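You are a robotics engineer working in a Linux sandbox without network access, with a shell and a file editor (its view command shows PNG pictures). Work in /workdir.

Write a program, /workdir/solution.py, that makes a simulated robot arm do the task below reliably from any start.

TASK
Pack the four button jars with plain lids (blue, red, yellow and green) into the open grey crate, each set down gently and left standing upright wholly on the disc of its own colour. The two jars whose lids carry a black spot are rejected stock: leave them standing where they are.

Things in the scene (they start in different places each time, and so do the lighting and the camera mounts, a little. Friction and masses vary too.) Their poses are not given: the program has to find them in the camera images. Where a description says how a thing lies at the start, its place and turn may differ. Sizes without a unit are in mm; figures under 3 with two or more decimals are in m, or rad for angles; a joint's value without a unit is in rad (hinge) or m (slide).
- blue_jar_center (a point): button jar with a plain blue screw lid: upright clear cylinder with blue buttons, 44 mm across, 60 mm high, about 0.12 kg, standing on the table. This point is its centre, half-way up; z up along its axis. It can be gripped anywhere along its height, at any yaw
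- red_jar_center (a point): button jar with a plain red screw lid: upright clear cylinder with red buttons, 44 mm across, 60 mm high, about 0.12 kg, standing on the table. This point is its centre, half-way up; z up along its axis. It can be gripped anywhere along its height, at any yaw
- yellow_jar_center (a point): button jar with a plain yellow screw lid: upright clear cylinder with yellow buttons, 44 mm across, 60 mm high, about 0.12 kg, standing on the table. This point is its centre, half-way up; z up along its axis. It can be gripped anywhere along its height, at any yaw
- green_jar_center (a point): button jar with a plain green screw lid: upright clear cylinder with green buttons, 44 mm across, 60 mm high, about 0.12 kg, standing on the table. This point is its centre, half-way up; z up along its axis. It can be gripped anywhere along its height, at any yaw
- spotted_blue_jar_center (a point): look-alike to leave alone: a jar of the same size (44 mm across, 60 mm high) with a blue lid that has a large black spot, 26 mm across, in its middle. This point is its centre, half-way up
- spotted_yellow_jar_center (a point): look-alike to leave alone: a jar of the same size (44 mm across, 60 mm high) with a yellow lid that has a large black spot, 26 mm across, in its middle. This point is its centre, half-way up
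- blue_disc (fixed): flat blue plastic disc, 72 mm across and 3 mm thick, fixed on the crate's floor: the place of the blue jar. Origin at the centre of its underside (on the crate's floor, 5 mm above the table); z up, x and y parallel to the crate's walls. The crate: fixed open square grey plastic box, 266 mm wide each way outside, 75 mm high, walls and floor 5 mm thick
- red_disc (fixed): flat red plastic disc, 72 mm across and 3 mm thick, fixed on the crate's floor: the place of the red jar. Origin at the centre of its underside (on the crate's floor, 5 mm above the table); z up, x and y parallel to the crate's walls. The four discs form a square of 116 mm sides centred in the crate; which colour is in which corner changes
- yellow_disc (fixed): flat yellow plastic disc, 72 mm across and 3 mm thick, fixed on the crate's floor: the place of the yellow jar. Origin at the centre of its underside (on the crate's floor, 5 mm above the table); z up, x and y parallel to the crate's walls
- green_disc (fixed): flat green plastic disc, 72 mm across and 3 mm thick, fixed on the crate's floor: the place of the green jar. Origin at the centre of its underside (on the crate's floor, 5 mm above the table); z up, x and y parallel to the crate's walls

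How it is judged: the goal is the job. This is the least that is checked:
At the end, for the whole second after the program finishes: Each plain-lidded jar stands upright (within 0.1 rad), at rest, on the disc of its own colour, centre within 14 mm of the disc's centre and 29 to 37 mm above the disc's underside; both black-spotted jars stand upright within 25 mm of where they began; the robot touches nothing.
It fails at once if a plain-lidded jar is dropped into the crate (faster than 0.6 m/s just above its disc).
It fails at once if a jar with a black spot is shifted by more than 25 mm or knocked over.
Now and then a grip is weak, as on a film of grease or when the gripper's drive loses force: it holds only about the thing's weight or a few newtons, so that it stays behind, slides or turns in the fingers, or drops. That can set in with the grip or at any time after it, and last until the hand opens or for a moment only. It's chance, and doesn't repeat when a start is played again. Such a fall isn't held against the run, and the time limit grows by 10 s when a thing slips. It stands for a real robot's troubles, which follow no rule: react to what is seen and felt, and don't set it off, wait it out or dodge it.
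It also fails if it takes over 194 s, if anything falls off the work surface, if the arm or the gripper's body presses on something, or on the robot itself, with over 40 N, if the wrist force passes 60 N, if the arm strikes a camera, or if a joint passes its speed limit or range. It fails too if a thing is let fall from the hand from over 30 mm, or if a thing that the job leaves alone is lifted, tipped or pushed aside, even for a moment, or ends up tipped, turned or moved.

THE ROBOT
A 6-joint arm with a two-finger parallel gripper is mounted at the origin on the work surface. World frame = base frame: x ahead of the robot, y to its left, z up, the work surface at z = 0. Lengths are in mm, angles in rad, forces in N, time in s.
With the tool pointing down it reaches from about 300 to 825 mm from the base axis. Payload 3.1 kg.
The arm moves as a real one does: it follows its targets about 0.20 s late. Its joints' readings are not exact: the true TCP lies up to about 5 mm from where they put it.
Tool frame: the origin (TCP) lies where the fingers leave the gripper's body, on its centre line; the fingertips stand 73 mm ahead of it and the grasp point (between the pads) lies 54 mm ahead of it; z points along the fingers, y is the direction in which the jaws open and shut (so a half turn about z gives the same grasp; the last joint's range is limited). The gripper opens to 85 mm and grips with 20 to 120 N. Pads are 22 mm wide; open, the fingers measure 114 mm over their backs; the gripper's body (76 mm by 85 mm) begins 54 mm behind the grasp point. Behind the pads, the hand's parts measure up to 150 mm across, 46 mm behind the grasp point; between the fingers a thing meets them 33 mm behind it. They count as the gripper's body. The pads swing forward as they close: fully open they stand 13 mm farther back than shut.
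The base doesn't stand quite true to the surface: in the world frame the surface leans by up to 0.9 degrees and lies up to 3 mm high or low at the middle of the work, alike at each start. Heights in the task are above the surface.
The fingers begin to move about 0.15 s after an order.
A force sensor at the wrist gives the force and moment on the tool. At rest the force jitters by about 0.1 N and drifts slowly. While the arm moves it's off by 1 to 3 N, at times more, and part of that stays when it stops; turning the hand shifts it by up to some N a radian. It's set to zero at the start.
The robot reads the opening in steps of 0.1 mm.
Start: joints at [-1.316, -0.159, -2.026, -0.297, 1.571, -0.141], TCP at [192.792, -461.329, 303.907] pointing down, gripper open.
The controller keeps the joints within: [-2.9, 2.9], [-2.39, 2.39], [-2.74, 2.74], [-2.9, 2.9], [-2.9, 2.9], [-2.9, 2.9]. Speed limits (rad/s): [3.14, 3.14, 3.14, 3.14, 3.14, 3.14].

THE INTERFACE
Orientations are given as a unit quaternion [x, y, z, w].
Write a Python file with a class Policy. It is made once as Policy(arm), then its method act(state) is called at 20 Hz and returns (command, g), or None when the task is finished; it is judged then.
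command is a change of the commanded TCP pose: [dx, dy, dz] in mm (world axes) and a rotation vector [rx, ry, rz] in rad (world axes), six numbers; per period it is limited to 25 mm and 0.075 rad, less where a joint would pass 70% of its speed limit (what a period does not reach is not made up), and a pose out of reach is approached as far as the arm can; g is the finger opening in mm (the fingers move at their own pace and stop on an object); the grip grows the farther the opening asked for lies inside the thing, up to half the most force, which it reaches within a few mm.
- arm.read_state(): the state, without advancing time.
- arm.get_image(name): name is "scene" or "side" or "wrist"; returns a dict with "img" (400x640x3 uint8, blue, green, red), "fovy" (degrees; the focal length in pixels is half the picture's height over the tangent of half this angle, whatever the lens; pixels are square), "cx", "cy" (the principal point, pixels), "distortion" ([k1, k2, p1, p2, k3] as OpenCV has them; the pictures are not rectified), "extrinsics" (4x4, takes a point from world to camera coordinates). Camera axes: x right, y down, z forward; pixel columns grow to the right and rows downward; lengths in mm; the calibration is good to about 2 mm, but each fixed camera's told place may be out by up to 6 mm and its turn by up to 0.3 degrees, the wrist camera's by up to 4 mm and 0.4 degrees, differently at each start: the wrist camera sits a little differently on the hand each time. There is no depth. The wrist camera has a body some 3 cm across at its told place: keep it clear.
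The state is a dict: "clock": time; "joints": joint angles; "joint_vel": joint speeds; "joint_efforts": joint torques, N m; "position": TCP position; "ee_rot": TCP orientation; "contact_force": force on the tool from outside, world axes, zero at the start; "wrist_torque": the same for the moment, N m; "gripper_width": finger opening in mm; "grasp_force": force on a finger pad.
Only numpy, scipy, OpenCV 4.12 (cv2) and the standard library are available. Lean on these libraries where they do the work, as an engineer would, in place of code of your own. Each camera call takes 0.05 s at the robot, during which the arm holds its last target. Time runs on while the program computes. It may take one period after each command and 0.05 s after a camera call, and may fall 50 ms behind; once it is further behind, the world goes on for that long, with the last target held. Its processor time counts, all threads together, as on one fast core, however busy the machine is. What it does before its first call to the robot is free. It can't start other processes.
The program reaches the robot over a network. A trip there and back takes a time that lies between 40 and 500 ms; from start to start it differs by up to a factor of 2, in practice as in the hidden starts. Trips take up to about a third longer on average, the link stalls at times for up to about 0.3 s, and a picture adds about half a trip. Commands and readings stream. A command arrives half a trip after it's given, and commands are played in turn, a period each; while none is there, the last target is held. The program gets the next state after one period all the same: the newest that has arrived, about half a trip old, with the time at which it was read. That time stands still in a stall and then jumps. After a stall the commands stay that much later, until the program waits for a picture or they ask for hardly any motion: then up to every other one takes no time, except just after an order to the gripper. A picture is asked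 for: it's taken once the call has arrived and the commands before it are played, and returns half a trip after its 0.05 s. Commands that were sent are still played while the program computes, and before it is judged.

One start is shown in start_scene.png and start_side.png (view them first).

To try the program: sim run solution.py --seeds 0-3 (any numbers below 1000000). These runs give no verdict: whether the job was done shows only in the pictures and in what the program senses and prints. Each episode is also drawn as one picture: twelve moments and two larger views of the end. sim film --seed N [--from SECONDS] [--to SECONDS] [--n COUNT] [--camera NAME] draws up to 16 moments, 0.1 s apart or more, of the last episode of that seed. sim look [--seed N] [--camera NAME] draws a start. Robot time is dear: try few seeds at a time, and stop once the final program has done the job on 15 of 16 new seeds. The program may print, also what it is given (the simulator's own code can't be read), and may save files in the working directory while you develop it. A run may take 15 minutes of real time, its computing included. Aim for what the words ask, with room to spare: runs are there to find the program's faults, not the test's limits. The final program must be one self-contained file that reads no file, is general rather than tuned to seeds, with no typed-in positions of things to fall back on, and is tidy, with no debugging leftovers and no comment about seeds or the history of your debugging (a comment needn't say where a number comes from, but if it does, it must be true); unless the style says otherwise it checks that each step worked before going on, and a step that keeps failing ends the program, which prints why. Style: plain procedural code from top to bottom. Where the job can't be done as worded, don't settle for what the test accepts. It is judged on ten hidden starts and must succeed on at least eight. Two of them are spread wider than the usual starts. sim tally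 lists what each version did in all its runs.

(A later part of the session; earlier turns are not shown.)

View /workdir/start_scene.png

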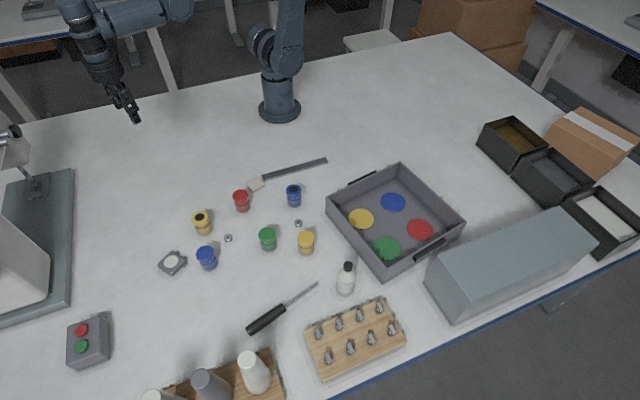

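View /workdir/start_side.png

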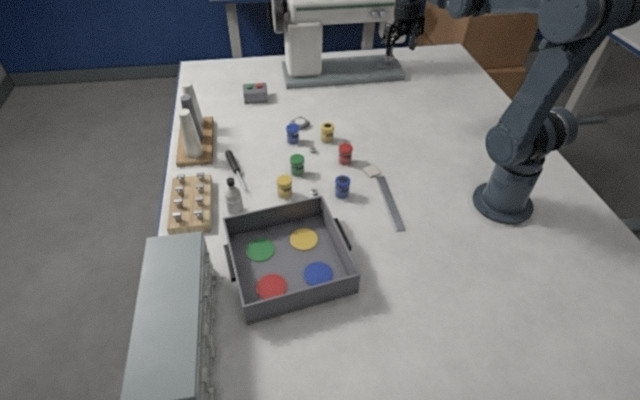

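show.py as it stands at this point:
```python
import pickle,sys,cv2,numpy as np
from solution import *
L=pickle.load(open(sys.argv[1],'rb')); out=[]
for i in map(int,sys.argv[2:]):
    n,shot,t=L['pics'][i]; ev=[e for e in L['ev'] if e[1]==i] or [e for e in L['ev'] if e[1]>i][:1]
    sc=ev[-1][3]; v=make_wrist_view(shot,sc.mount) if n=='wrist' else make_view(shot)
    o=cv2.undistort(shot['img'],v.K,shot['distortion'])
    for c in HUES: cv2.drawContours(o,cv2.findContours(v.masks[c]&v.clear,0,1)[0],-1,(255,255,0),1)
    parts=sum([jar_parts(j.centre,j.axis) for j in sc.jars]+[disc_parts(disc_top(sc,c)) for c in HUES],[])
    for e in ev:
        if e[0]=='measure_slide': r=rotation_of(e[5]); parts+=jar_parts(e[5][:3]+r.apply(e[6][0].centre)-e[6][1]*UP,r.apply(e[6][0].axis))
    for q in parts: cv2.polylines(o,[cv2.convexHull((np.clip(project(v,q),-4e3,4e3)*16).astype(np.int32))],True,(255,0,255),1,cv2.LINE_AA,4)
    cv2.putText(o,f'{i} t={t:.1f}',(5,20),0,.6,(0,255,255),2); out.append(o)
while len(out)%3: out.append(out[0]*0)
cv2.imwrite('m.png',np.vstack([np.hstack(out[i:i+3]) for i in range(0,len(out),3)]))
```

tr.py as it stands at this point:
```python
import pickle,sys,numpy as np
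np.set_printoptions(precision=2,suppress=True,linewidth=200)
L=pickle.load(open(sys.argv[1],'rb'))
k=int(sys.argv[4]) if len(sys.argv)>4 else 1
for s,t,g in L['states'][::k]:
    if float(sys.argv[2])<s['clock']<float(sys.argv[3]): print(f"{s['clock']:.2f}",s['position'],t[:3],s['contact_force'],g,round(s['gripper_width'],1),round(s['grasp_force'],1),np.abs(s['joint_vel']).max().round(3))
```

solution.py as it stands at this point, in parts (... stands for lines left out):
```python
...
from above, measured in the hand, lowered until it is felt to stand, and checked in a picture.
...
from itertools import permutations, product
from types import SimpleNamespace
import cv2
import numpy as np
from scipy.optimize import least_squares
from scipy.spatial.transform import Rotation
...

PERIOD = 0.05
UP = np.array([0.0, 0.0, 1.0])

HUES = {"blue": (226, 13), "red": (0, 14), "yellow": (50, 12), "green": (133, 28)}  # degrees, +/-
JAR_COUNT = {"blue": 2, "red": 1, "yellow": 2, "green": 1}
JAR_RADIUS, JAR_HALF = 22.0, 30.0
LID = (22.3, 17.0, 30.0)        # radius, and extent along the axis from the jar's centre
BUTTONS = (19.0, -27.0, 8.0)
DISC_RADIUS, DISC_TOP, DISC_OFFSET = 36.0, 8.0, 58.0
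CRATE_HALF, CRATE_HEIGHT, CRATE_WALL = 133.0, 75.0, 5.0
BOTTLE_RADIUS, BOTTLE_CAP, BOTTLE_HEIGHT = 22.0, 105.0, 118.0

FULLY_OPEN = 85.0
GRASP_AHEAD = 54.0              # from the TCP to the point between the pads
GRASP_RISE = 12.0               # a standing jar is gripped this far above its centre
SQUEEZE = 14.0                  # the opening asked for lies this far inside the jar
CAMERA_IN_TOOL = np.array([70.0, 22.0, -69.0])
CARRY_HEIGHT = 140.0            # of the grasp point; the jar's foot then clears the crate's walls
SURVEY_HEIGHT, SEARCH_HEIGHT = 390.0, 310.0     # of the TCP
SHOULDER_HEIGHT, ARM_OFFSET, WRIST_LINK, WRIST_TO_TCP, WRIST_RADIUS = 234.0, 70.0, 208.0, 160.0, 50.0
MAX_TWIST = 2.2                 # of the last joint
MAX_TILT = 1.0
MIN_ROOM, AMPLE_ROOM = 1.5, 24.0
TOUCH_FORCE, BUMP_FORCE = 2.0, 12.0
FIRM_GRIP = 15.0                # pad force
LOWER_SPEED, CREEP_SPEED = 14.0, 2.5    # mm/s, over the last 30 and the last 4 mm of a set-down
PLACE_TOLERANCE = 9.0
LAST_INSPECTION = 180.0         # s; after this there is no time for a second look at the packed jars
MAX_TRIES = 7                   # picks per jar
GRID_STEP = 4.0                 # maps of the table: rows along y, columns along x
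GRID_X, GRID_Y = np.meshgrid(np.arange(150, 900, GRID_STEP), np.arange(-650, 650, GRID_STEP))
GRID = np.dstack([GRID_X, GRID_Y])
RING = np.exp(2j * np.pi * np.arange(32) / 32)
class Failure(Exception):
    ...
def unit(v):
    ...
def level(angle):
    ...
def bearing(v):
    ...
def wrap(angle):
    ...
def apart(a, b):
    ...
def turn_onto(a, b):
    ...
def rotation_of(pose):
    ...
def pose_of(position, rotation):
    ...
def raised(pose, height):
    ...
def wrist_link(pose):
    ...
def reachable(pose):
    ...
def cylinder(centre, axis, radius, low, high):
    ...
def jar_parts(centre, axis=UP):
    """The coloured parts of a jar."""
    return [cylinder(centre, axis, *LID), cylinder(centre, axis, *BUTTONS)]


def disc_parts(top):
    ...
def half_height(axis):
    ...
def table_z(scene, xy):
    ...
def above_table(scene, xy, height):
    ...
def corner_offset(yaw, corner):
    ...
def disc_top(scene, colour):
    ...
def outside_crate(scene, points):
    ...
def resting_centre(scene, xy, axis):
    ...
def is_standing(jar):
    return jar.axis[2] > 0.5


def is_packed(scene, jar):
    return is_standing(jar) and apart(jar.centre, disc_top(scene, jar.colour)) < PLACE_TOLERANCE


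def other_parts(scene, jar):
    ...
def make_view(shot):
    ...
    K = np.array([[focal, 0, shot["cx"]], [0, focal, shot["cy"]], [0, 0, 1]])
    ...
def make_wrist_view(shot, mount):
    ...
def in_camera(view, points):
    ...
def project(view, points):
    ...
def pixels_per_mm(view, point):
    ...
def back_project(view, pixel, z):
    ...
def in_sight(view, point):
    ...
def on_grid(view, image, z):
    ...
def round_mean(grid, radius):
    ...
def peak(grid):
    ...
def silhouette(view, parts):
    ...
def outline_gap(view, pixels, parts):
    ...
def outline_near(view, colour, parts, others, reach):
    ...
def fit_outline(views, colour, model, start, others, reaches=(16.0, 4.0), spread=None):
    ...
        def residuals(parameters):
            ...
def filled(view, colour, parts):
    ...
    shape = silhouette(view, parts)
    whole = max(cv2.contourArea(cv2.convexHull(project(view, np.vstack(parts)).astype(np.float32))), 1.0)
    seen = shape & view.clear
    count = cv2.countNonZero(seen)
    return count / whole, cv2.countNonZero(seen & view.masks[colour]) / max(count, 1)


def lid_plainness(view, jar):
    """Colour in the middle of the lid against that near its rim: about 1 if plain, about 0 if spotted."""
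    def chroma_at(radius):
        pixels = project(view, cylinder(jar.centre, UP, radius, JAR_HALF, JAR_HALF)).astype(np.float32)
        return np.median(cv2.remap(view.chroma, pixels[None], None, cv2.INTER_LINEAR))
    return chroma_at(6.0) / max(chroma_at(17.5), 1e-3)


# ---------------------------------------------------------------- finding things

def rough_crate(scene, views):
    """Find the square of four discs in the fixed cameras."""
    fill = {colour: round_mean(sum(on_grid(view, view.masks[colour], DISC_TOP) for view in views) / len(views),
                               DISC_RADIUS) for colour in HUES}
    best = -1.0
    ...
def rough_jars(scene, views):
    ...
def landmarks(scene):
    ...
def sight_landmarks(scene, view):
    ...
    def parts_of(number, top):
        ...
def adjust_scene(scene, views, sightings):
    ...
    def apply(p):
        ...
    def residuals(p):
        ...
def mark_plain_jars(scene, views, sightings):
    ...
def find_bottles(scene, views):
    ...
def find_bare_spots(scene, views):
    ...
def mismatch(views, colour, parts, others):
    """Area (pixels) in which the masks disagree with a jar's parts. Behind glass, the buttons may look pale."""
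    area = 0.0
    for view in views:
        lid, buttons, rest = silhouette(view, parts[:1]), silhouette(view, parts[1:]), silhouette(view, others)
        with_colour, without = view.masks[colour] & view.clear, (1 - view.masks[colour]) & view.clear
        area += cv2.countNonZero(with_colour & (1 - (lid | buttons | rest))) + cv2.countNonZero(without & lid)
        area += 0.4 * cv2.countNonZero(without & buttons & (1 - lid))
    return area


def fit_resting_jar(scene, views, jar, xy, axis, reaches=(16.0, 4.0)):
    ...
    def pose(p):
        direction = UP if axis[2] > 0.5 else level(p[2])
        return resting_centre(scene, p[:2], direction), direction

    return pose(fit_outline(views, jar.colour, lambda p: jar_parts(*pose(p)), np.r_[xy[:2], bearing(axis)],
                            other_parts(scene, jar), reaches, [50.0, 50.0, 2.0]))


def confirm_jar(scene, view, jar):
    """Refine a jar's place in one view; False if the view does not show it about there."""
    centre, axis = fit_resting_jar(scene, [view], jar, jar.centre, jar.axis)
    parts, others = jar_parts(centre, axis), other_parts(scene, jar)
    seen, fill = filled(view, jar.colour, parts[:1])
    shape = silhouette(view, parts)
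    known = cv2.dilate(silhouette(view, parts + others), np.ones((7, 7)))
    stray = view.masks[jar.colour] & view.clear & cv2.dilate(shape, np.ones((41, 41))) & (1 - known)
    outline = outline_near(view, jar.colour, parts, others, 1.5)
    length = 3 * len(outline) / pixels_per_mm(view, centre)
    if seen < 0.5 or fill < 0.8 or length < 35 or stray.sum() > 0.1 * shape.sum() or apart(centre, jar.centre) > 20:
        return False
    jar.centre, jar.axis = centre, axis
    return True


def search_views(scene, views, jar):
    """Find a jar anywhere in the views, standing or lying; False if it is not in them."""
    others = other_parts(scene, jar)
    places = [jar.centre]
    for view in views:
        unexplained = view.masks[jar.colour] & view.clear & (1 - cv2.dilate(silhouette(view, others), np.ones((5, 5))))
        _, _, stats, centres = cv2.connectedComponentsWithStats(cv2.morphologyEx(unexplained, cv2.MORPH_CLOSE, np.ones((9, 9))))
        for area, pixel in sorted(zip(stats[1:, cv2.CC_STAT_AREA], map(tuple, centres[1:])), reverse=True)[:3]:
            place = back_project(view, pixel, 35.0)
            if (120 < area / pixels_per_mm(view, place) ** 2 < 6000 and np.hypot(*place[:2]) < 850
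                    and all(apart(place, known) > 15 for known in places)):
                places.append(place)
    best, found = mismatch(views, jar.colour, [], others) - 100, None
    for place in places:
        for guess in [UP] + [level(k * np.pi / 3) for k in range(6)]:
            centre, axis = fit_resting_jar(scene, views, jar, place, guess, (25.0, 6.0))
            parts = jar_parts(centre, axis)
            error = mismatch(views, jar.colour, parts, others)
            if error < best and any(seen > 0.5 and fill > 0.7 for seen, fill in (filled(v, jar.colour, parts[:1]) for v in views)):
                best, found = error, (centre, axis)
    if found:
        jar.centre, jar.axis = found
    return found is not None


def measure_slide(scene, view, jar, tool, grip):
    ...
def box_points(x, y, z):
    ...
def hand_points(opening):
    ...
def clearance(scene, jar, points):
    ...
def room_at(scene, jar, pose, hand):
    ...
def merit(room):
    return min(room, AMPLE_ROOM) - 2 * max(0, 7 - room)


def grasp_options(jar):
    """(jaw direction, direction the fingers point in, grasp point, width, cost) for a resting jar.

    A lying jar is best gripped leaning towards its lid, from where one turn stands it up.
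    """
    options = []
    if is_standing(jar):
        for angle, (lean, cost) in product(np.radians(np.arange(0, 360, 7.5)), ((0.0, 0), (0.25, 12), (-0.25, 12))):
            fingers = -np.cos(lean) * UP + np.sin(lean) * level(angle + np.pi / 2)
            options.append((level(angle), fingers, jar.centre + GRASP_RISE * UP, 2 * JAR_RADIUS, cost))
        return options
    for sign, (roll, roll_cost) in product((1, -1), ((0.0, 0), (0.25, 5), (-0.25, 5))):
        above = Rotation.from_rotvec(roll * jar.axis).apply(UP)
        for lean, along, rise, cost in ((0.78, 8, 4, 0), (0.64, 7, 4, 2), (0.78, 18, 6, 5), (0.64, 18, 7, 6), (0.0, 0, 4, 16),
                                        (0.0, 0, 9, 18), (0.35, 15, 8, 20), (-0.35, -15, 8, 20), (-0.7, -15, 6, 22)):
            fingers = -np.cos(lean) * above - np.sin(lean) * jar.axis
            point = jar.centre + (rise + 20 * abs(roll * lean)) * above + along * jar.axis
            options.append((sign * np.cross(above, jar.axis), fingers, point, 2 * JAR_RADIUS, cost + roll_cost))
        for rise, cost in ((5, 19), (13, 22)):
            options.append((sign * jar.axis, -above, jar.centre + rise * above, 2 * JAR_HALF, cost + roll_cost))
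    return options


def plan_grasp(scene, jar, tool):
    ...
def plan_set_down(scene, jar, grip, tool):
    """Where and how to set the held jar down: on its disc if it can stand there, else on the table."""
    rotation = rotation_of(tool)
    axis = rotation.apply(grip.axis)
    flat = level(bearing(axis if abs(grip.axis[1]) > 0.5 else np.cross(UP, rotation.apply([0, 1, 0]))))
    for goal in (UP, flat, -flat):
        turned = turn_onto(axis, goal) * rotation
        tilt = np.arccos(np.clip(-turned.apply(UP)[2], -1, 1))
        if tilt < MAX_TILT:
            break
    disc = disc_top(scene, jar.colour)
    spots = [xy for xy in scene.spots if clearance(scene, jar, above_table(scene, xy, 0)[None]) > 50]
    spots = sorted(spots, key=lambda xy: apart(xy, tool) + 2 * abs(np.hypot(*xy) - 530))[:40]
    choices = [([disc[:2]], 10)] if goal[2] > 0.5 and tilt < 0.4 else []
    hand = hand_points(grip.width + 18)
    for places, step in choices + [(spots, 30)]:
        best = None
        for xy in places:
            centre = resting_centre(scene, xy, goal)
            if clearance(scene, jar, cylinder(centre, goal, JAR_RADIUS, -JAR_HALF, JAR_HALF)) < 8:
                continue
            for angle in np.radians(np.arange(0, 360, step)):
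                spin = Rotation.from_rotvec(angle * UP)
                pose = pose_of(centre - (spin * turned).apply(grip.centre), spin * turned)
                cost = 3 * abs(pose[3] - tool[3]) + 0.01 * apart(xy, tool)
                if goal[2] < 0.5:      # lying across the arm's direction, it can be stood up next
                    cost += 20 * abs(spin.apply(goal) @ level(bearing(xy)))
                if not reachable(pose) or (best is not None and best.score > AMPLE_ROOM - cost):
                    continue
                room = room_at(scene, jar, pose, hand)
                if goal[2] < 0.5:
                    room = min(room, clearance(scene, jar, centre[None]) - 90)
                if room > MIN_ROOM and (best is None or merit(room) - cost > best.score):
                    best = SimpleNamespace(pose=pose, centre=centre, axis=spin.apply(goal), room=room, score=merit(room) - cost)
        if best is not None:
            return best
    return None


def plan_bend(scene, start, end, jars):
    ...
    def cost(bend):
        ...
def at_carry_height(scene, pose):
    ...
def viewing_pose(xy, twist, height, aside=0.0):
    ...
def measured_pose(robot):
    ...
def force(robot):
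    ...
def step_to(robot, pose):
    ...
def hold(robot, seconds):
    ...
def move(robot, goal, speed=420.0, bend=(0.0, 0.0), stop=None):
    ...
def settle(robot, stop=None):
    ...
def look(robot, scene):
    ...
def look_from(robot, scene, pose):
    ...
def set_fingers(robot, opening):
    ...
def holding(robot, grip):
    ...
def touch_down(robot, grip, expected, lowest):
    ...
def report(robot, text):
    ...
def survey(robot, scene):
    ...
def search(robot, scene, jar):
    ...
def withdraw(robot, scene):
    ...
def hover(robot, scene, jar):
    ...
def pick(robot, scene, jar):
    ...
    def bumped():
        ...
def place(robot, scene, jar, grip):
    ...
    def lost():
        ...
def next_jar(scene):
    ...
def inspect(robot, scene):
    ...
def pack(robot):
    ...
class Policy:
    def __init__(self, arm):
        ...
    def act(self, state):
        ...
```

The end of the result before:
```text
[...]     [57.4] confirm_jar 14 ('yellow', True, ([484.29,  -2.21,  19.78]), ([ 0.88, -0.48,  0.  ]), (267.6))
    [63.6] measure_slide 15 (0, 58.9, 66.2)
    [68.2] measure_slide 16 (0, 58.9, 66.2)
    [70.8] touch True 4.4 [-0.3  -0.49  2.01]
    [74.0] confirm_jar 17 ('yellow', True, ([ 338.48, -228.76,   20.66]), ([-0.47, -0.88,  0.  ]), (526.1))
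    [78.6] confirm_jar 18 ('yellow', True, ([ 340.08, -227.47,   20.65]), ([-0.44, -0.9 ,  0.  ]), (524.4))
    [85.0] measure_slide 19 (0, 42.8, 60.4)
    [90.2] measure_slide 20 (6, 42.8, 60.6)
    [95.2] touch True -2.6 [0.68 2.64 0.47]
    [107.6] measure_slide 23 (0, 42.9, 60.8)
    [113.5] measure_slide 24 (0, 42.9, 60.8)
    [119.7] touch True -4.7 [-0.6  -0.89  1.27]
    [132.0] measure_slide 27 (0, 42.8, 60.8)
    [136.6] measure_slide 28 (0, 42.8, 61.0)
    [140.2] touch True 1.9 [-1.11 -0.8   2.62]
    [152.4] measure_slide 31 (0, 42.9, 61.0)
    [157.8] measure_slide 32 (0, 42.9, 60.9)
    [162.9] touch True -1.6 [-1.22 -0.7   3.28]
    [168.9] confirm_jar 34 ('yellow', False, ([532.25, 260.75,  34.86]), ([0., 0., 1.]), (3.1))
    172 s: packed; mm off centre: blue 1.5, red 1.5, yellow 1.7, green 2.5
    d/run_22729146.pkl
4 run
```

```bash
cd /workdir; sed -n 18,34p last.txt; python3 show.py d/run_22698723.pkl 12 13 14 15 16 17 26 27; mv m.png m2.png;  python3 show.py d/run_22716985.pkl 26 27 28 29 34; python3 tr.py d/run_22716985.pkl 113 116.5 2
```

View /workdir/m2.png

```text
    [45.7] DROP AT -35
    [45.7] plan_set_down 11 (([595.09, 296.51, 101.66,   0.83,  -0.  ,  -0.  ]), (10.9), ([0., 0., 1.]))
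    47 s: the red jar has slipped from the hand
    48 s: looking for the red jar
    [53.0] search_views 13 ('red', True, ([565.35, 233.4 ,  35.95]), ([0., 0., 1.]))
    [53.0] plan_grasp 13 (([565.35, 233.4 , 101.95,   1.57,   0.  ,   0.  ]), (27.4), 68.0)
    [55.5] confirm_jar 14 ('red', True, ([568.29, 237.49,  35.93]), ([0., 0., 1.]), (64.8))
    [55.5] plan_grasp 14 (([568.29, 237.49, 101.93,   1.57,   0.  ,   0.  ]), (25.3), 68.0)
    [61.4] measure_slide 15 (0, 42.6, 61.0)
    [61.4] plan_set_down 15 (([595.09, 296.51, 101.66,   0.87,  -0.  ,  -0.  ]), (9.7), ([0., 0., 1.]))
    [64.6] measure_slide 16 (6, 42.6, 60.8)
    [69.6] touch True -2.8 [-3.53 -8.22  1.66]
    [72.6] confirm_jar 17 ('red', True, ([595.85, 294.88,  35.66]), ([0., 0., 1.]), (1.8))
    [72.6] plan_grasp 17 (([ 678.55, -128.7 ,   94.44,    0.92,    0.  ,    0.  ]), (27.4), 68.0)
    [75.9] confirm_jar 18 ('blue', True, ([ 680.53, -127.35,   28.42]), ([0., 0., 1.]), (319.2))
    [75.9] plan_grasp 18 (([ 680.53, -127.35,   94.42,    0.92,    0.  ,    0.  ]), (27.4), 68.0)
    [82.1] measure_slide 19 (0, 42.8, 60.9)
113.09 [ 565.63 -200.58  123.35] [ 565.74 -200.11   96.2 ] [-2.02 -1.54  0.07] 68.0 68.0 0.0 0.183
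113.18 [ 565.69 -200.39  117.32] [ 565.74 -200.11   96.2 ] [-2.16 -1.22  0.38] 68.0 68.0 0.0 0.173
113.31 [ 565.7  -200.27  109.82] [ 565.74 -200.11   96.2 ] [-2.06 -1.75  0.49] 68.0 68.0 0.0 0.149
113.41 [ 565.68 -200.24  104.78] [ 565.74 -200.11   96.2 ] [-2.02 -1.45  0.1 ] 68.0 68.0 0.0 0.122
113.47 [ 565.67 -200.24  102.36] [ 565.74 -200.11   96.2 ] [-1.98 -1.2   0.23] 68.0 68.0 0.0 0.103
113.61 [ 565.66 -200.23   98.3 ] [ 565.74 -200.11   96.2 ] [-1.91 -1.55  0.09] 68.0 68.0 0.0 0.052
113.72 [ 565.7  -200.25   97.01] [ 565.74 -200.11   96.2 ] [-1.85 -1.36  0.16] 30.0 68.0 0.0 0.022
113.79 [ 565.73 -200.27   96.66] [ 565.74 -200.11   96.2 ] [-1.99 -1.32  0.15] 30.0 68.0 0.0 0.011
113.89 [ 565.74 -200.28   96.45] [ 565.74 -200.11   96.2 ] [-2.14 -1.28  0.09] 30.0 68.0 0.0 0.004
114.01 [ 565.73 -200.27   96.33] [ 565.74 -200.11   96.2 ] [-2.07 -1.23  0.21] 30.0 68.0 0.0 0.001
114.09 [ 565.73 -200.26   96.29] [ 565.74 -200.11   96.2 ] [-2.06 -1.29  0.31] 30.0 68.0 0.0 0.0
114.20 [ 565.71 -200.26   96.25] [ 565.74 -200.11   96.2 ] [-1.95 -1.2   0.31] 30.0 68.0 0.0 0.0
114.29 [ 565.71 -200.25   96.23] [ 565.74 -200.11   96.2 ] [-2.01 -1.29  0.2 ] 30.0 61.0 0.0 0.001
114.41 [ 565.78 -200.24   96.29] [ 565.74 -200.11   96.2 ] [-4.92  3.44 10.62] 30.0 43.7 12.7 0.096
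114.51 [ 566.01 -200.32   96.66] [ 565.74 -200.11   96.2 ] [-2.08 -0.52  4.18] 30.0 42.8 61.6 0.052
114.62 [ 566.02 -200.34   96.7 ] [ 565.74 -200.11   96.2 ] [-1.92 -1.09  2.65] 30.0 42.8 61.3 0.003
114.70 [ 566.01 -200.32   96.68] [ 565.74 -200.11   98.38] [-1.94 -1.18  2.42] 30.0 42.8 61.3 0.001
114.80 [ 566.01 -200.32   96.68] [ 565.74 -200.11  104.72] [-1.89 -1.28  2.5 ] 30.0 42.8 61.3 0.001
114.89 [ 566.01 -200.33   96.69] [ 565.74 -200.11  114.65] [-1.85 -1.19  2.48] 30.0 42.8 61.3 0.001
115.02 [ 566.01 -200.33   96.68] [ 565.74 -200.11  127.3 ] [-1.97 -1.21  2.49] 30.0 42.8 61.3 0.0
115.12 [ 566.02 -200.32   96.68] [ 565.74 -200.11  141.54] [-1.89 -1.19  2.43] 30.0 42.8 61.3 0.001
115.21 [ 565.86 -200.28   96.49] [ 565.74 -200.11  156.11] [-1.38 -1.25  1.1 ] 30.0 43.3 32.3 0.044
115.31 [ 564.38 -199.61   95.77] [ 565.74 -200.11  169.7 ] [-2.23 -1.49 -2.07] 30.0 43.7 12.7 0.16
115.41 [ 563.86 -199.34  101.61] [ 565.74 -200.11  181.12] [-1.86 -1.73 -1.1 ] 30.0 43.7 10.6 0.211
115.52 [ 562.82 -198.81  111.58] [ 565.74 -200.11  189.35] [-2.58 -0.66 -1.77] 30.0 42.5 62.1 0.309
115.61 [ 563.06 -198.92  123.28] [ 565.74 -200.11  193.66] [-2.16 -1.33 -1.38] 30.0 42.5 62.1 0.348
115.71 [ 563.34 -199.04  137.11] [ 565.74 -200.11  194.2 ] [-2.39 -1.73 -0.95] 30.0 42.5 62.1 0.38
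115.79 [ 563.46 -199.1   148.71] [ 565.74 -200.11  194.2 ] [-1.85 -1.52 -0.92] 30.0 42.5 62.1 0.379
115.87 [ 563.56 -199.17  158.8 ] [ 565.74 -200.11  194.2 ] [-1.83 -1.53 -1.42] 30.0 42.5 62.1 0.356
116.01 [ 563.71 -199.22  175.12] [ 565.74 -200.11  194.2 ] [-2.33 -1.48 -1.11] 30.0 42.5 62.1 0.271
116.10 [ 564.35 -199.54  183.63] [ 565.74 -200.11  194.2 ] [-1.73 -1.58 -0.71] 30.0 42.5 62.1 0.178
116.21 [ 564.97 -199.83  189.76] [ 565.74 -200.11  194.2 ] [-1.79 -1.44 -0.59] 30.0 42.5 62.2 0.086
```

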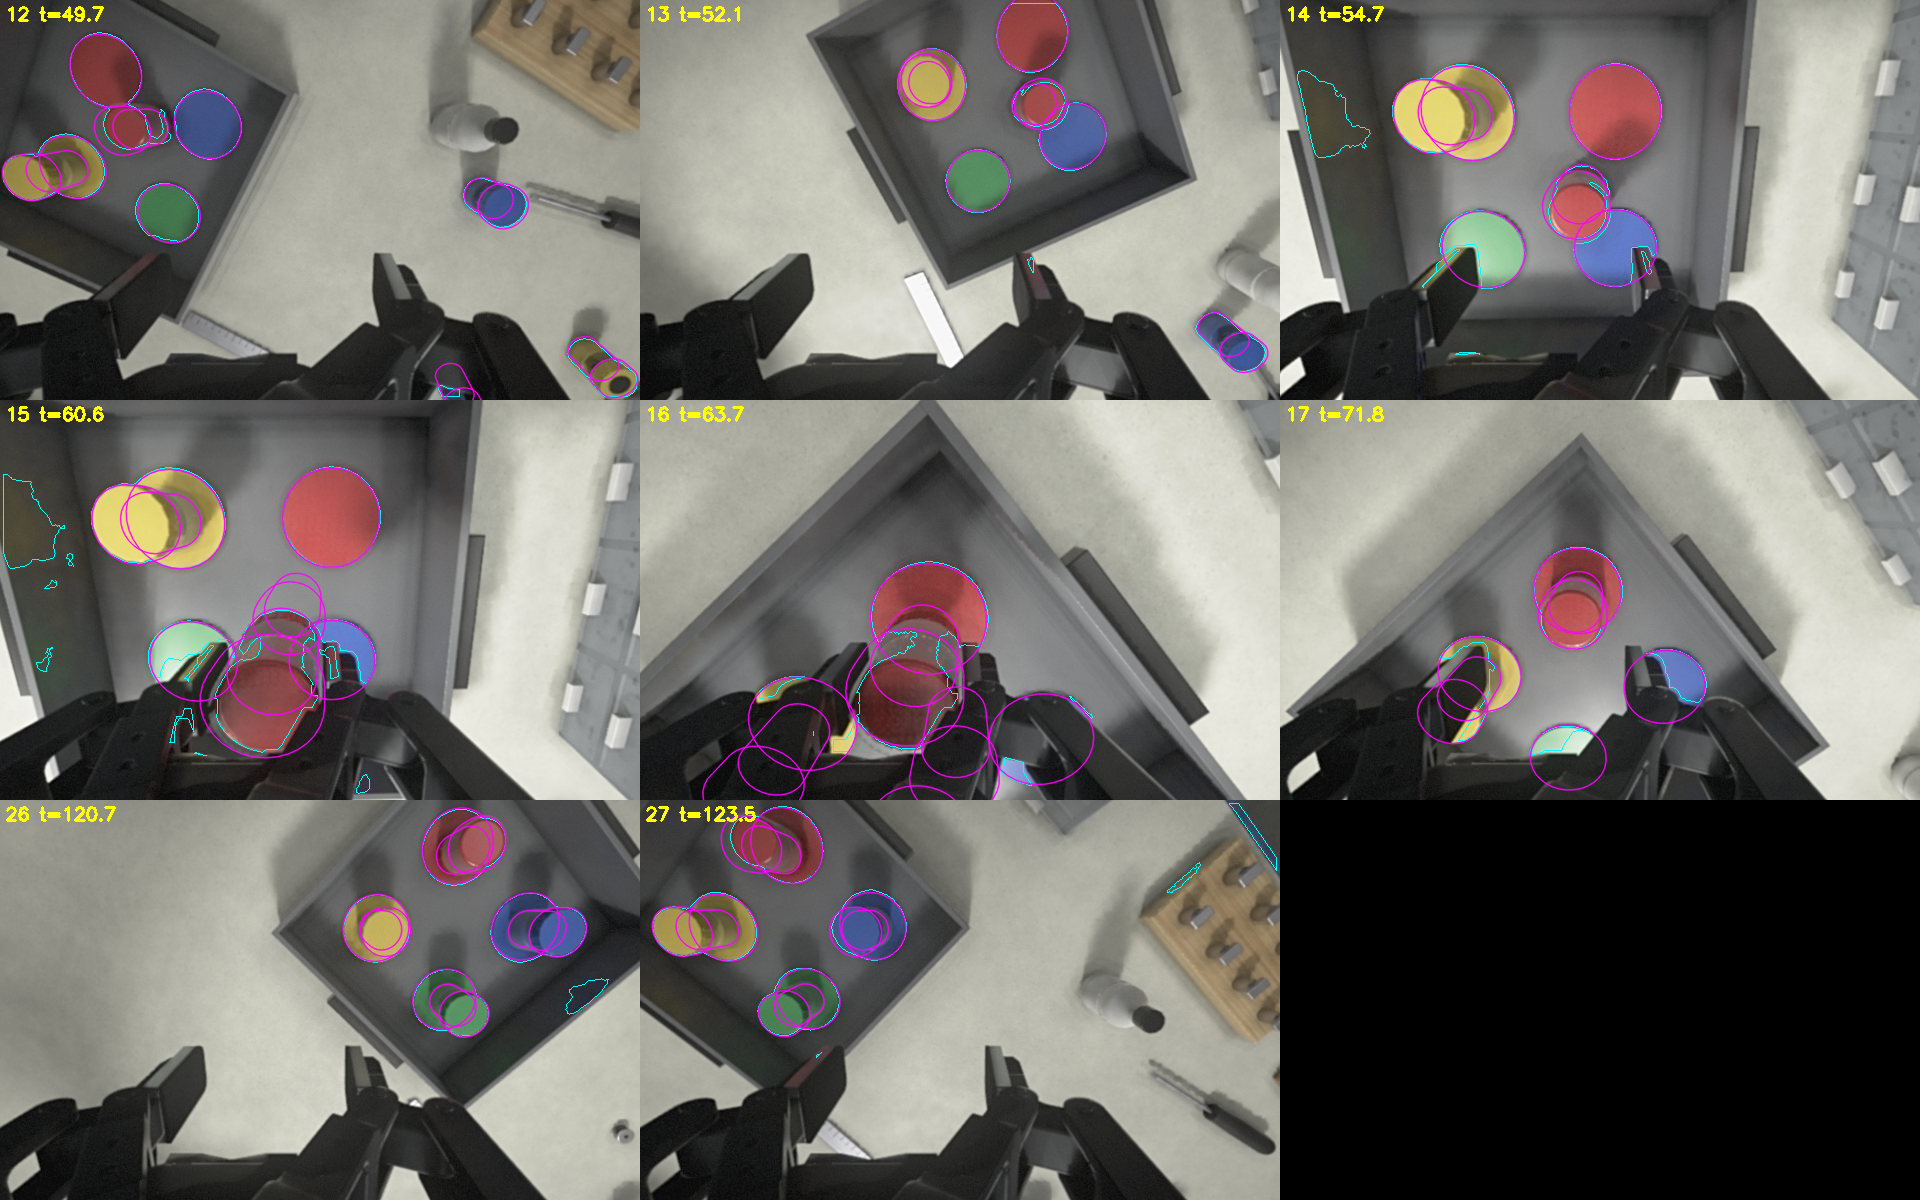

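```bash
cd /workdir; python3 - <<'E'
s=open('solution.py').read()
def cut(a,b,new):
    global s
    i=s.index(a); j=s.index(b,i); s=s[:i]+new+s[j:]
def rep(a,b):
    global s
    assert s.count(a)==1,(a,s.count(a)); s=s.replace(a,b)
rep('''    """The coloured parts of a jar."""
    return [cylinder(centre, axis, *LID), cylinder(centre, axis, *BUTTONS)]''','''    """The coloured parts of a jar, beginning with the one that shows its colour best."""
    parts = [cylinder(centre, axis, *LID), cylinder(centre, axis, *BUTTONS)]
    return parts if axis[2] > -0.5 else [cylinder(centre, axis, *UNDERSIDE)] + parts''')
rep("BUTTONS = (19.0, -27.0, 8.0)\n","BUTTONS = (19.0, -27.0, 8.0)\nUNDERSIDE = (19.0, -27.0, -20.0)\n")
rep('''    return jar.axis[2] > 0.5

''','''    """On its foot or on its lid."""
    return abs(jar.axis[2]) > 0.5

''')
rep("return is_standing(jar) and apart","return jar.axis[2] > 0.5 and apart")
rep("UP if axis[2] > 0.5 else level(p[2])","axis if abs(axis[2]) > 0.5 else level(p[2])")
rep("for guess in [UP] + [","for guess in [UP, -UP] + [")
rep("standing or lying; False","standing, lying or upside down; False")
rep("for goal in (UP, flat, -flat):","for goal in (UP, flat, -flat, -UP):")
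rep("                if goal[2] < 0.5:      # lying","                if abs(goal[2]) < 0.5:      # lying")
rep('''        for angle, (lean, cost) in product(np.radians(np.arange(0, 360, 7.5)), ((0.0, 0), (0.25, 12), (-0.25, 12))):
''','''        leans = ((0.0, 0), (0.25, 12), (-0.25, 12)) if jar.axis[2] > 0 else ((0.75, 0), (-0.75, 0), (0.0, 18))
        for angle, (lean, cost) in product(np.radians(np.arange(0, 360, 7.5)), leans):
''')
rep('''            options.append((level(angle), fingers, jar.centre + GRASP_RISE * UP, 2''','''            options.append((level(angle), fingers, jar.centre + (GRASP_RISE + 5 * abs(lean)) * UP, 2''')
rep("from where one turn stands it up.\n","from where one turn stands it up;\n    one that is upside down is gripped leaning too, to be laid on its side first.\n")
rep('''        lid, buttons, rest = silhouette(view, parts[:1]), silhouette(view, parts[1:]), silhouette(view, others)''','''        vivid, pale, rest = silhouette(view, parts[:1]), silhouette(view, parts[1:]), silhouette(view, others)''')
rep("(1 - (lid | buttons | rest))) + cv2.countNonZero(without & lid)","(1 - (vivid | pale | rest))) + cv2.countNonZero(without & vivid)")
rep("without & buttons & (1 - lid)","without & pale & (1 - vivid)")
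open('solution.py','w').write(s)
E
cat > t5.py <<'E'
import pickle,glob,time,numpy as np
from solution import *
np.set_printoptions(precision=2,suppress=True,linewidth=170)
for f in sorted(glob.glob('d/**/run*',recursive=True)):
    L=pickle.load(open(f,'rb')); o=[]
    for e in L['ev']:
        if e[0] not in('confirm_jar','search_views') or not e[6]: continue
        sc=e[3]; jar=sc.jars[e[4][0]]
        if abs(jar.axis[2])<.5: continue
        if e[0]=='confirm_jar' and e[5][2]>260: continue
        vs=[make_wrist_view(L['pics'][i][1],sc.mount) for i in ([e[1]] if e[0][0]=='c' else [e[1]-1,e[1]])]
        m=[mismatch(vs,jar.colour,jar_parts(*fit_resting_jar(sc,vs,jar,jar.centre,a)),other_parts(sc,jar)) for a in (UP,-UP)]
        tag='S' if e[0][0]=='s' else ('d' if is_packed(sc,jar) else 'h')
        o.append(f"{tag}{e[1]}{jar.colour[0]}:{(m[1]-m[0])/pixels_per_mm(vs[0],jar.centre)**2:.0f}")
    print(f[-12:-4],' '.join(o))
E
python3 t5.py
```

```text
21765847 h6b:42 d9b:41 h10y:47 d13y:55 h14r:15 d17r:42 h18g:92 d21g:26
21882562 h6y:93 d9y:13 h10g:12 d13g:15 h14b:11 d17b:41 h18r:59 d21r:32
21894078 h6y:121 d9y:27 h10b:83 d13b:29 h14r:94 d17r:27 h18g:101 d21g:26
21902583 h6b:47 d9b:32 h10r:89 d13r:32 h14y:68 S17y:637 h18y:77 d21y:34 h22g:-2 d25g:31
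22251874 h6b:68 d9b:38 h10y:52 d13y:28 h14g:-40 d17g:29 h18r:93 d21r:36
22253645 h6g:-1 d9g:29 h10r:99 d13r:19 h14b:76 d17b:46 h18y:118 d21y:24
22255848 h6g:91 d9g:31 h10r:102 d13r:6 h14y:66 d17y:36 h18b:72 d21b:27
22266754 h6y:46 S9y:561 h10y:76 d13y:25 h14b:36 d17b:50 h18r:64 d21r:26 h22g:-12 d25g:43
22335849 h6y:74 d9y:28 h10r:106
22431476 h6r:106 d9r:18 h10g:51 h22g:174 h23g:-30 d26g:30 h27y:50 d30y:15 h31b:24 d34b:41
22698723 h6y:88 d9y:32 h10r:119 S13r:-803 h14r:-268 d17r:-48 h18b:36 d21b:34 h22g:186 d25g:34
22708634 h6r:69 d9r:26 h10y:172 h17y:117 h18y:97 d21y:26 h22g:111 d25g:34 h26b:45 d29b:38
22716985 h6y:28 d9y:15 h10r:31 h21r:-177 h22r:-182 d25r:-38 h26g:-1 d29g:39 h30b:17 d33b:26
22729146 h6b:46 d9b:29 h10y:98 h21y:105 h22y:121 d25y:9 h26r:52 d29r:29 h30g:34 d33g:37
```

```bash
cd /workdir; python3 show.py d/run_22716985.pkl 12 13 14 15 17 18 19 21 22
cat > t6.py <<'E'
import pickle,glob,time,numpy as np
from solution import *
np.set_printoptions(precision=2,suppress=True,linewidth=170)
out=[]
for f in sorted(glob.glob('d/run*')):
    L=pickle.load(open(f,'rb'))
    for e in L['ev']:
        if e[0] not in('confirm_jar','search_views') or not e[6]: continue
        sc=e[3]; jar=sc.jars[e[4][0]]
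        if abs(jar.axis[2])>.5: continue
        for i in ([e[1]] if e[0][0]=='c' else [e[1]-1,e[1]]):
            v=make_wrist_view(L['pics'][i][1],sc.mount); side=np.cross(UP,jar.axis)
            t=np.linspace(-45,45,180);u=np.linspace(-30,30,120)
            pts=jar.centre+t[None,:,None]*jar.axis+u[:,None,None]*side+np.sqrt(np.maximum(0,21**2-u**2))[:,None,None]*UP*0
            px=project(v,pts).astype(np.float32)
            a=cv2.remap(cv2.undistort(L['pics'][i][1]['img'],v.K,L['pics'][i][1]['distortion']),px,None,1)
            b=cv2.cvtColor(np.clip(cv2.remap(v.chroma,px,None,1)*500,0,255).astype(np.uint8),cv2.COLOR_GRAY2BGR)
            o=np.vstack([cv2.convertScaleAbs(a,alpha=1.4),b]); cv2.putText(o,f'{f[-8:-4]} {i}',(0,12),0,.45,(0,255,255)); out.append(o)
while len(out)%8: out.append(out[0]*0)
cv2.imwrite('m2.png',np.vstack([np.hstack(out[i:i+8]) for i in range(0,len(out),8)]))
E
python3 t6.py
```

View /workdir/m.png

View /workdir/m2.png

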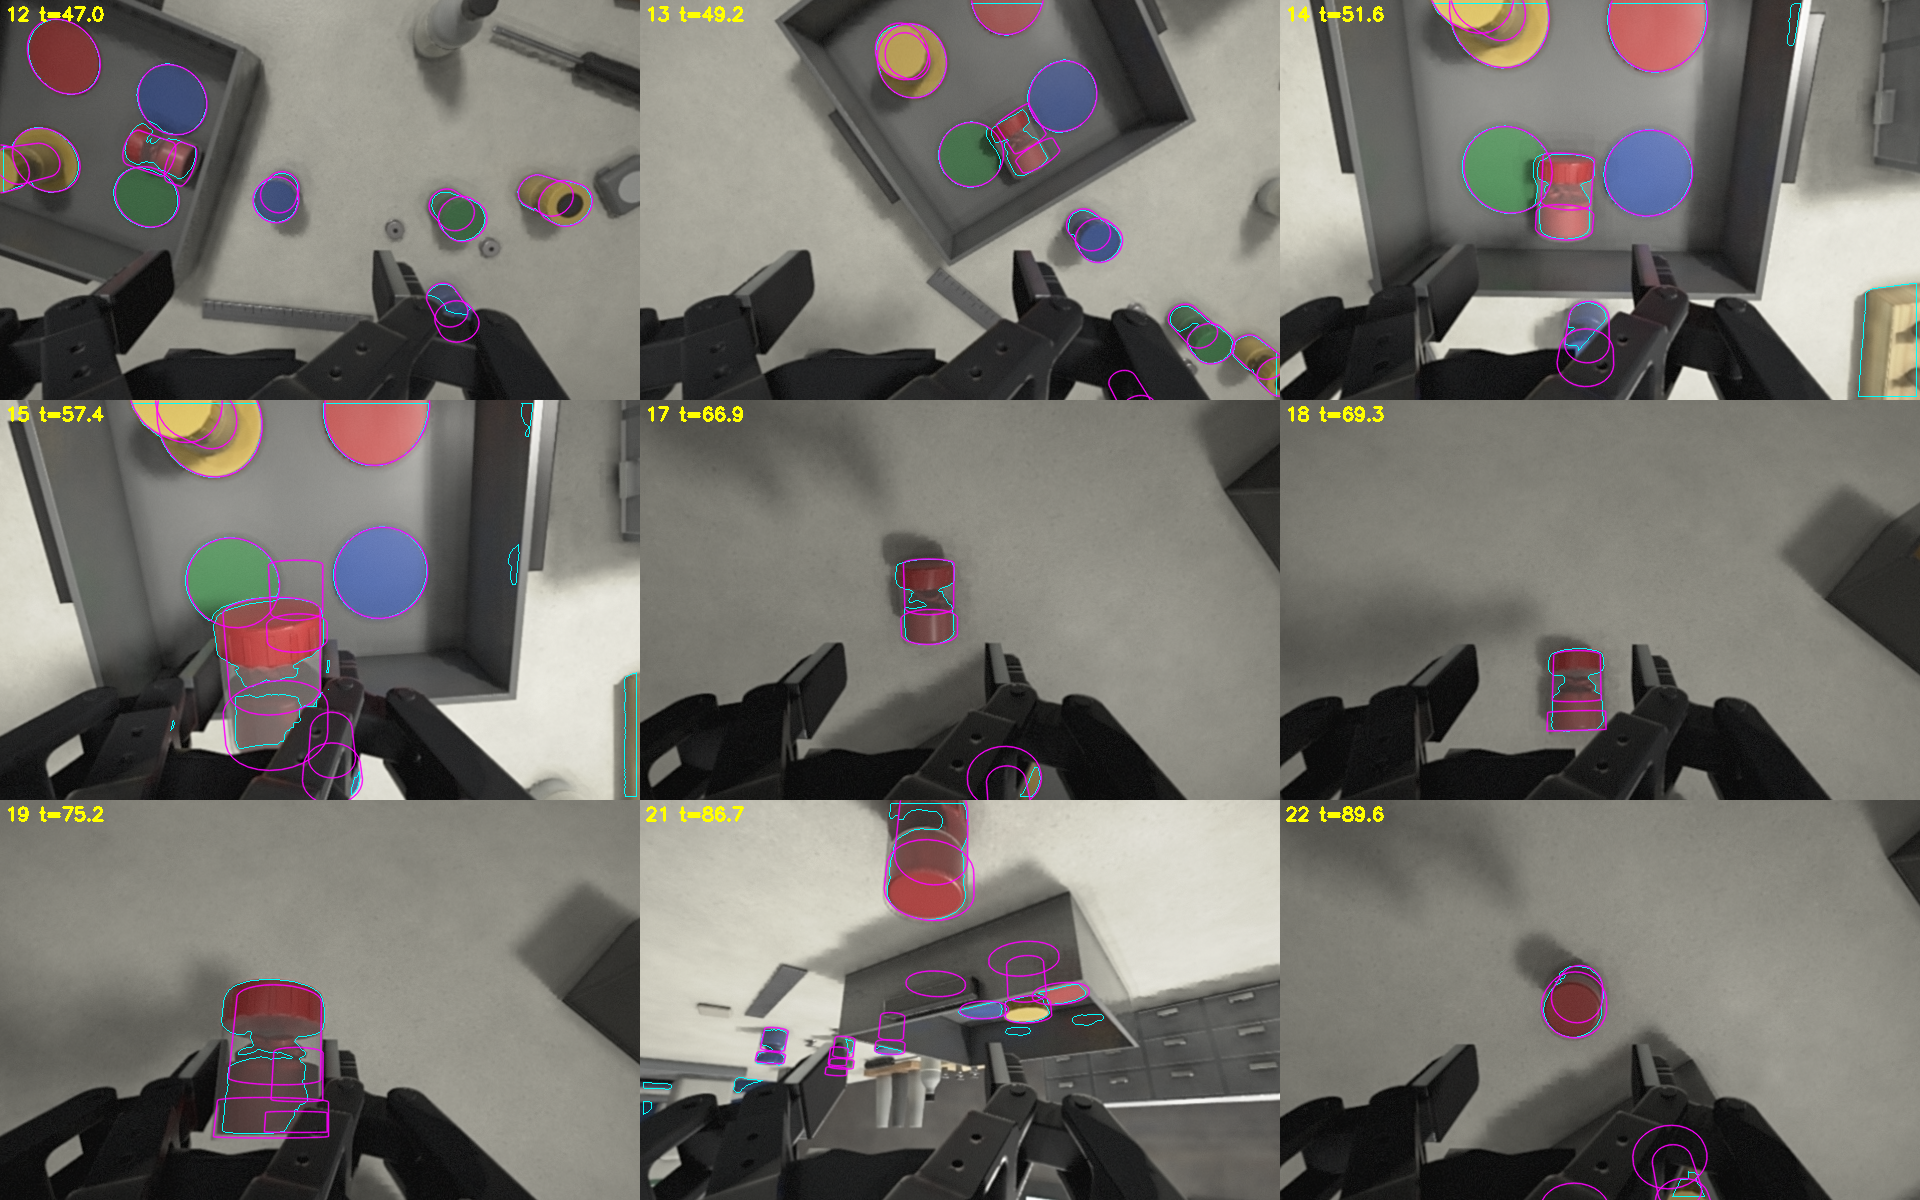

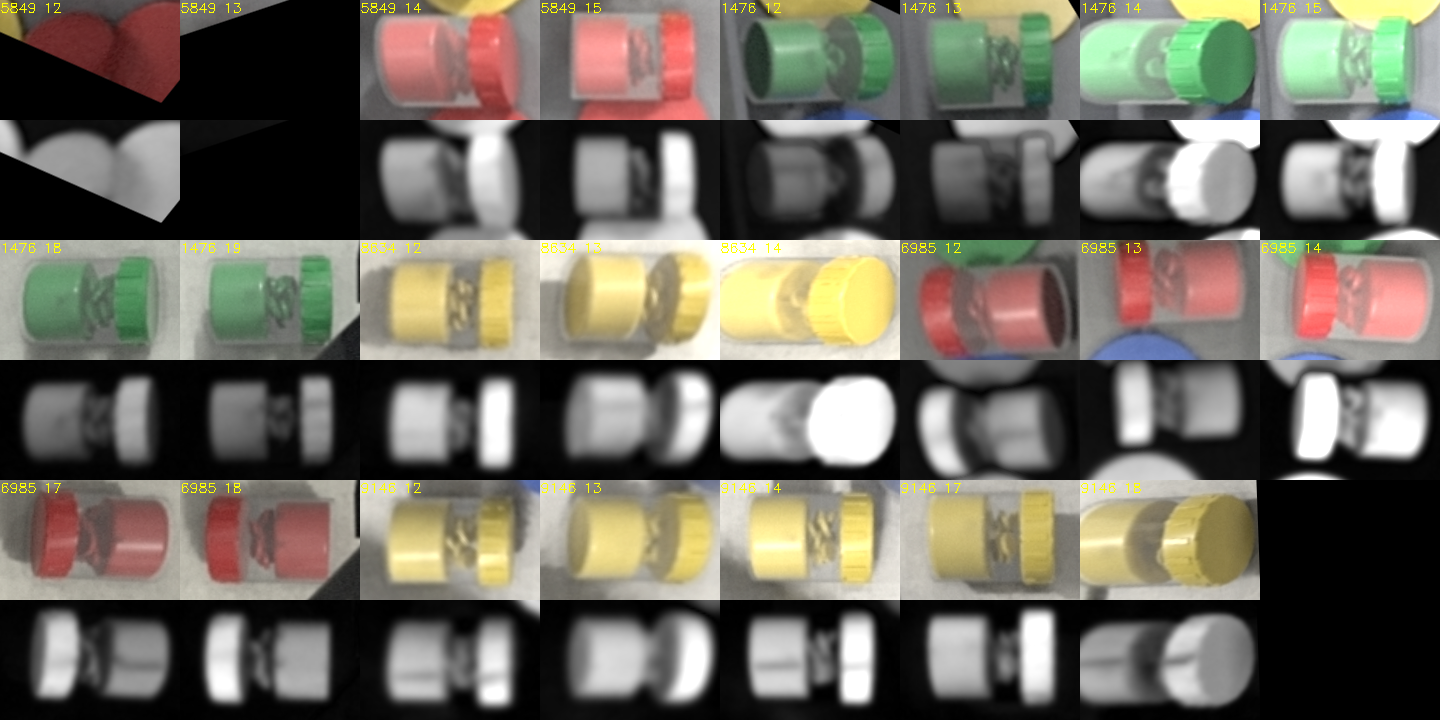

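```bash
cd /workdir; python3 - <<'E'
s=open('solution.py').read()
def cut(a,b,new):
    global s
    i=s.index(a); j=s.index(b,i); s=s[:i]+new+s[j:]
def rep(a,b):
    global s
    assert s.count(a)==1,(a,s.count(a)); s=s.replace(a,b)
rep("LID = (22.3, 17.0, 30.0)","LID = (22.3, 16.0, 30.0)")
rep("BUTTONS = (19.0, -27.0, 8.0)","BUTTONS = (19.0, -27.0, 3.0)")
cut("def lid_plainness","# ---------------------------------------------------------------- finding things",'''def chroma_at(view, points):
    return np.median(cv2.remap(view.chroma, project(view, points).astype(np.float32)[None], None, cv2.INTER_LINEAR))


def lid_plainness(view, jar):
    """Colour in the middle of the lid against that near its rim: about 1 if plain, about 0 if spotted."""
    middle, rim = (chroma_at(view, cylinder(jar.centre, UP, radius, JAR_HALF, JAR_HALF)) for radius in (6.0, 17.5))
    return middle / max(rim, 1e-3)


''')
rep('''def confirm_jar(scene, view, jar):''','''def looks_reversed(scene, view, jar, centre, axis):
    """Whether a close view shows the lid at the other end: it is wider and more vivid than the buttons."""
    if abs(axis[2]) > 0.5:
        as_is, flipped = (mismatch([view], jar.colour, jar_parts(*fit_resting_jar(scene, [view], jar, centre, guess)),
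                                   other_parts(scene, jar)) for guess in (axis, -axis))
        return as_is - flipped > 100 * pixels_per_mm(view, centre) ** 2
    side = unit(np.cross(axis, np.linalg.inv(view.extrinsics)[:3, 3] - centre))
    facing = [centre + 20 * (np.cos(a) * np.cross(side, axis) + np.sin(a) * side) for a in np.linspace(-0.7, 0.7, 7)]
    lid, foot = (chroma_at(view, np.array([p + end * along * axis for p in facing for along in (19, 22, 25)])) for end in (1, -1))
    return foot > 1.1 * lid


def confirm_jar(scene, view, jar):''')
rep('''    centre, axis = fit_resting_jar(scene, [view], jar, jar.centre, jar.axis)
''','''    centre, axis = fit_resting_jar(scene, [view], jar, jar.centre, jar.axis)
    if jar.tries > 1 and looks_reversed(scene, view, jar, centre, axis):
        centre, axis = fit_resting_jar(scene, [view], jar, centre, -axis)
''')
rep('''            error = mismatch(views, jar.colour, parts, others)
''','''            error = mismatch(views, jar.colour, parts, others) + (150 if axis[2] < -0.5 else 0)    # the least likely
''')
open('solution.py','w').write(s)
E
cat > t7.py <<'E'
import pickle,glob,time,numpy as np
from solution import *
np.set_printoptions(precision=2,suppress=True,linewidth=170)
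n=0
for f in sorted(glob.glob('d/**/run*',recursive=True)):
    L=pickle.load(open(f,'rb'))
    for e in L['ev']:
        if e[0] not in('confirm_jar','search_views'): continue
        sc=e[2]; jar=sc.jars[e[4][0]]; old=e[3].jars[e[4][0]]
        vs=[make_wrist_view(L['pics'][i][1],sc.mount) for i in ([e[1]] if e[0][0]=='c' else [e[1]-1,e[1]])]
        if e[0][0]=='s':
            print(f[-8:-4],'search',e[1],search_views(sc,vs,jar),jar.centre,jar.axis,'was',old.centre,old.axis); continue
        jar.tries=2; n+=1
        if not is_standing(jar):
            c,a=fit_resting_jar(sc,vs,jar,jar.centre,jar.axis); print(f[-8:-4],'lying',e[1],looks_reversed(sc,vs[0],jar,c,a),looks_reversed(sc,vs[0],jar,*fit_resting_jar(sc,vs,jar,c,-a)))
        r=confirm_jar(sc,vs[0],jar)
        if r!=e[6] or jar.axis@old.axis<.99 or apart(jar.centre,old.centre)>1.5: print(f[-8:-4],'DIFF',e[1],jar.colour,r,e[6],jar.centre,jar.axis,old.centre,old.axis)
print(n)
E
python3 t7.py
```

```text
2583 search 17 True [ 513.36 -339.75   31.74] [0. 0. 1.] was [ 513.36 -339.74   31.74] [0. 0. 1.]
6754 search 9 True [499.7  -33.99  27.57] [0. 0. 1.] was [499.71 -33.99  27.57] [0. 0. 1.]
5849 search 13 True [560.74 278.34  27.92] [ 0.97 -0.24  0.  ] was [561.21 279.41  27.92] [ 0.99 -0.14  0.  ]
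5849 search 15 True [547.38 303.1   27.87] [ 0.03 -1.    0.  ] was [547.47 303.08  27.87] [ 0.03 -1.    0.  ]
1476 search 13 True [590.28 199.31  25.43] [-0.17  0.99  0.  ] was [590.31 199.09  25.43] [-0.18  0.98  0.  ]
1476 lying 14 False True
1476 lying 15 False True
1476 lying 18 False True
1476 lying 19 False True
8723 search 13 True [568.82 232.1   35.94] [-0. -0. -1.] was [565.35 233.4   35.95] [0. 0. 1.]
8723 DIFF 14 red True True [568.11 232.75  35.94] [-0. -0. -1.] [568.29 237.49  35.93] [0. 0. 1.]
8634 search 13 True [500.46  81.45  21.95] [ 0.98 -0.21  0.  ] was [500.4   81.45  21.95] [ 0.98 -0.22  0.  ]
8634 lying 14 False True
6985 search 13 True [558.35 119.29  28.46] [-0.13 -0.99  0.  ] was [558.44 119.3   28.46] [-0.14 -0.99  0.  ]
6985 lying 14 True False
6985 DIFF 14 red True True [548.21 117.34  28.51] [0.18 0.98 0.  ] [549.96 121.04  28.48] [-0.23 -0.97  0.  ]
6985 lying 17 True False
6985 DIFF 17 red True True [340.52 331.28  20.03] [-0.75  0.66  0.  ] [338.32 335.21  20.01] [ 0.71 -0.7   0.  ]
6985 lying 18 True False
6985 DIFF 18 red True True [339.89 331.89  20.02] [-0.75  0.66  0.  ] [337.87 333.87  20.02] [ 0.73 -0.68  0.  ]
6985 DIFF 21 red True True [342.83 308.07  28.15] [-0. -0. -1.] [340.08 315.14  28.12] [0. 0. 1.]
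6985 DIFF 22 red True True [341.65 310.24  28.14] [-0. -0. -1.] [339.98 314.76  28.12] [0. 0. 1.]
9146 search 13 True [484.34  -2.47  19.78] [ 0.88 -0.47  0.  ] was [484.3   -2.44  19.78] [ 0.88 -0.48  0.  ]
9146 lying 14 False True
9146 lying 17 False True
9146 lying 18 False True
193
```

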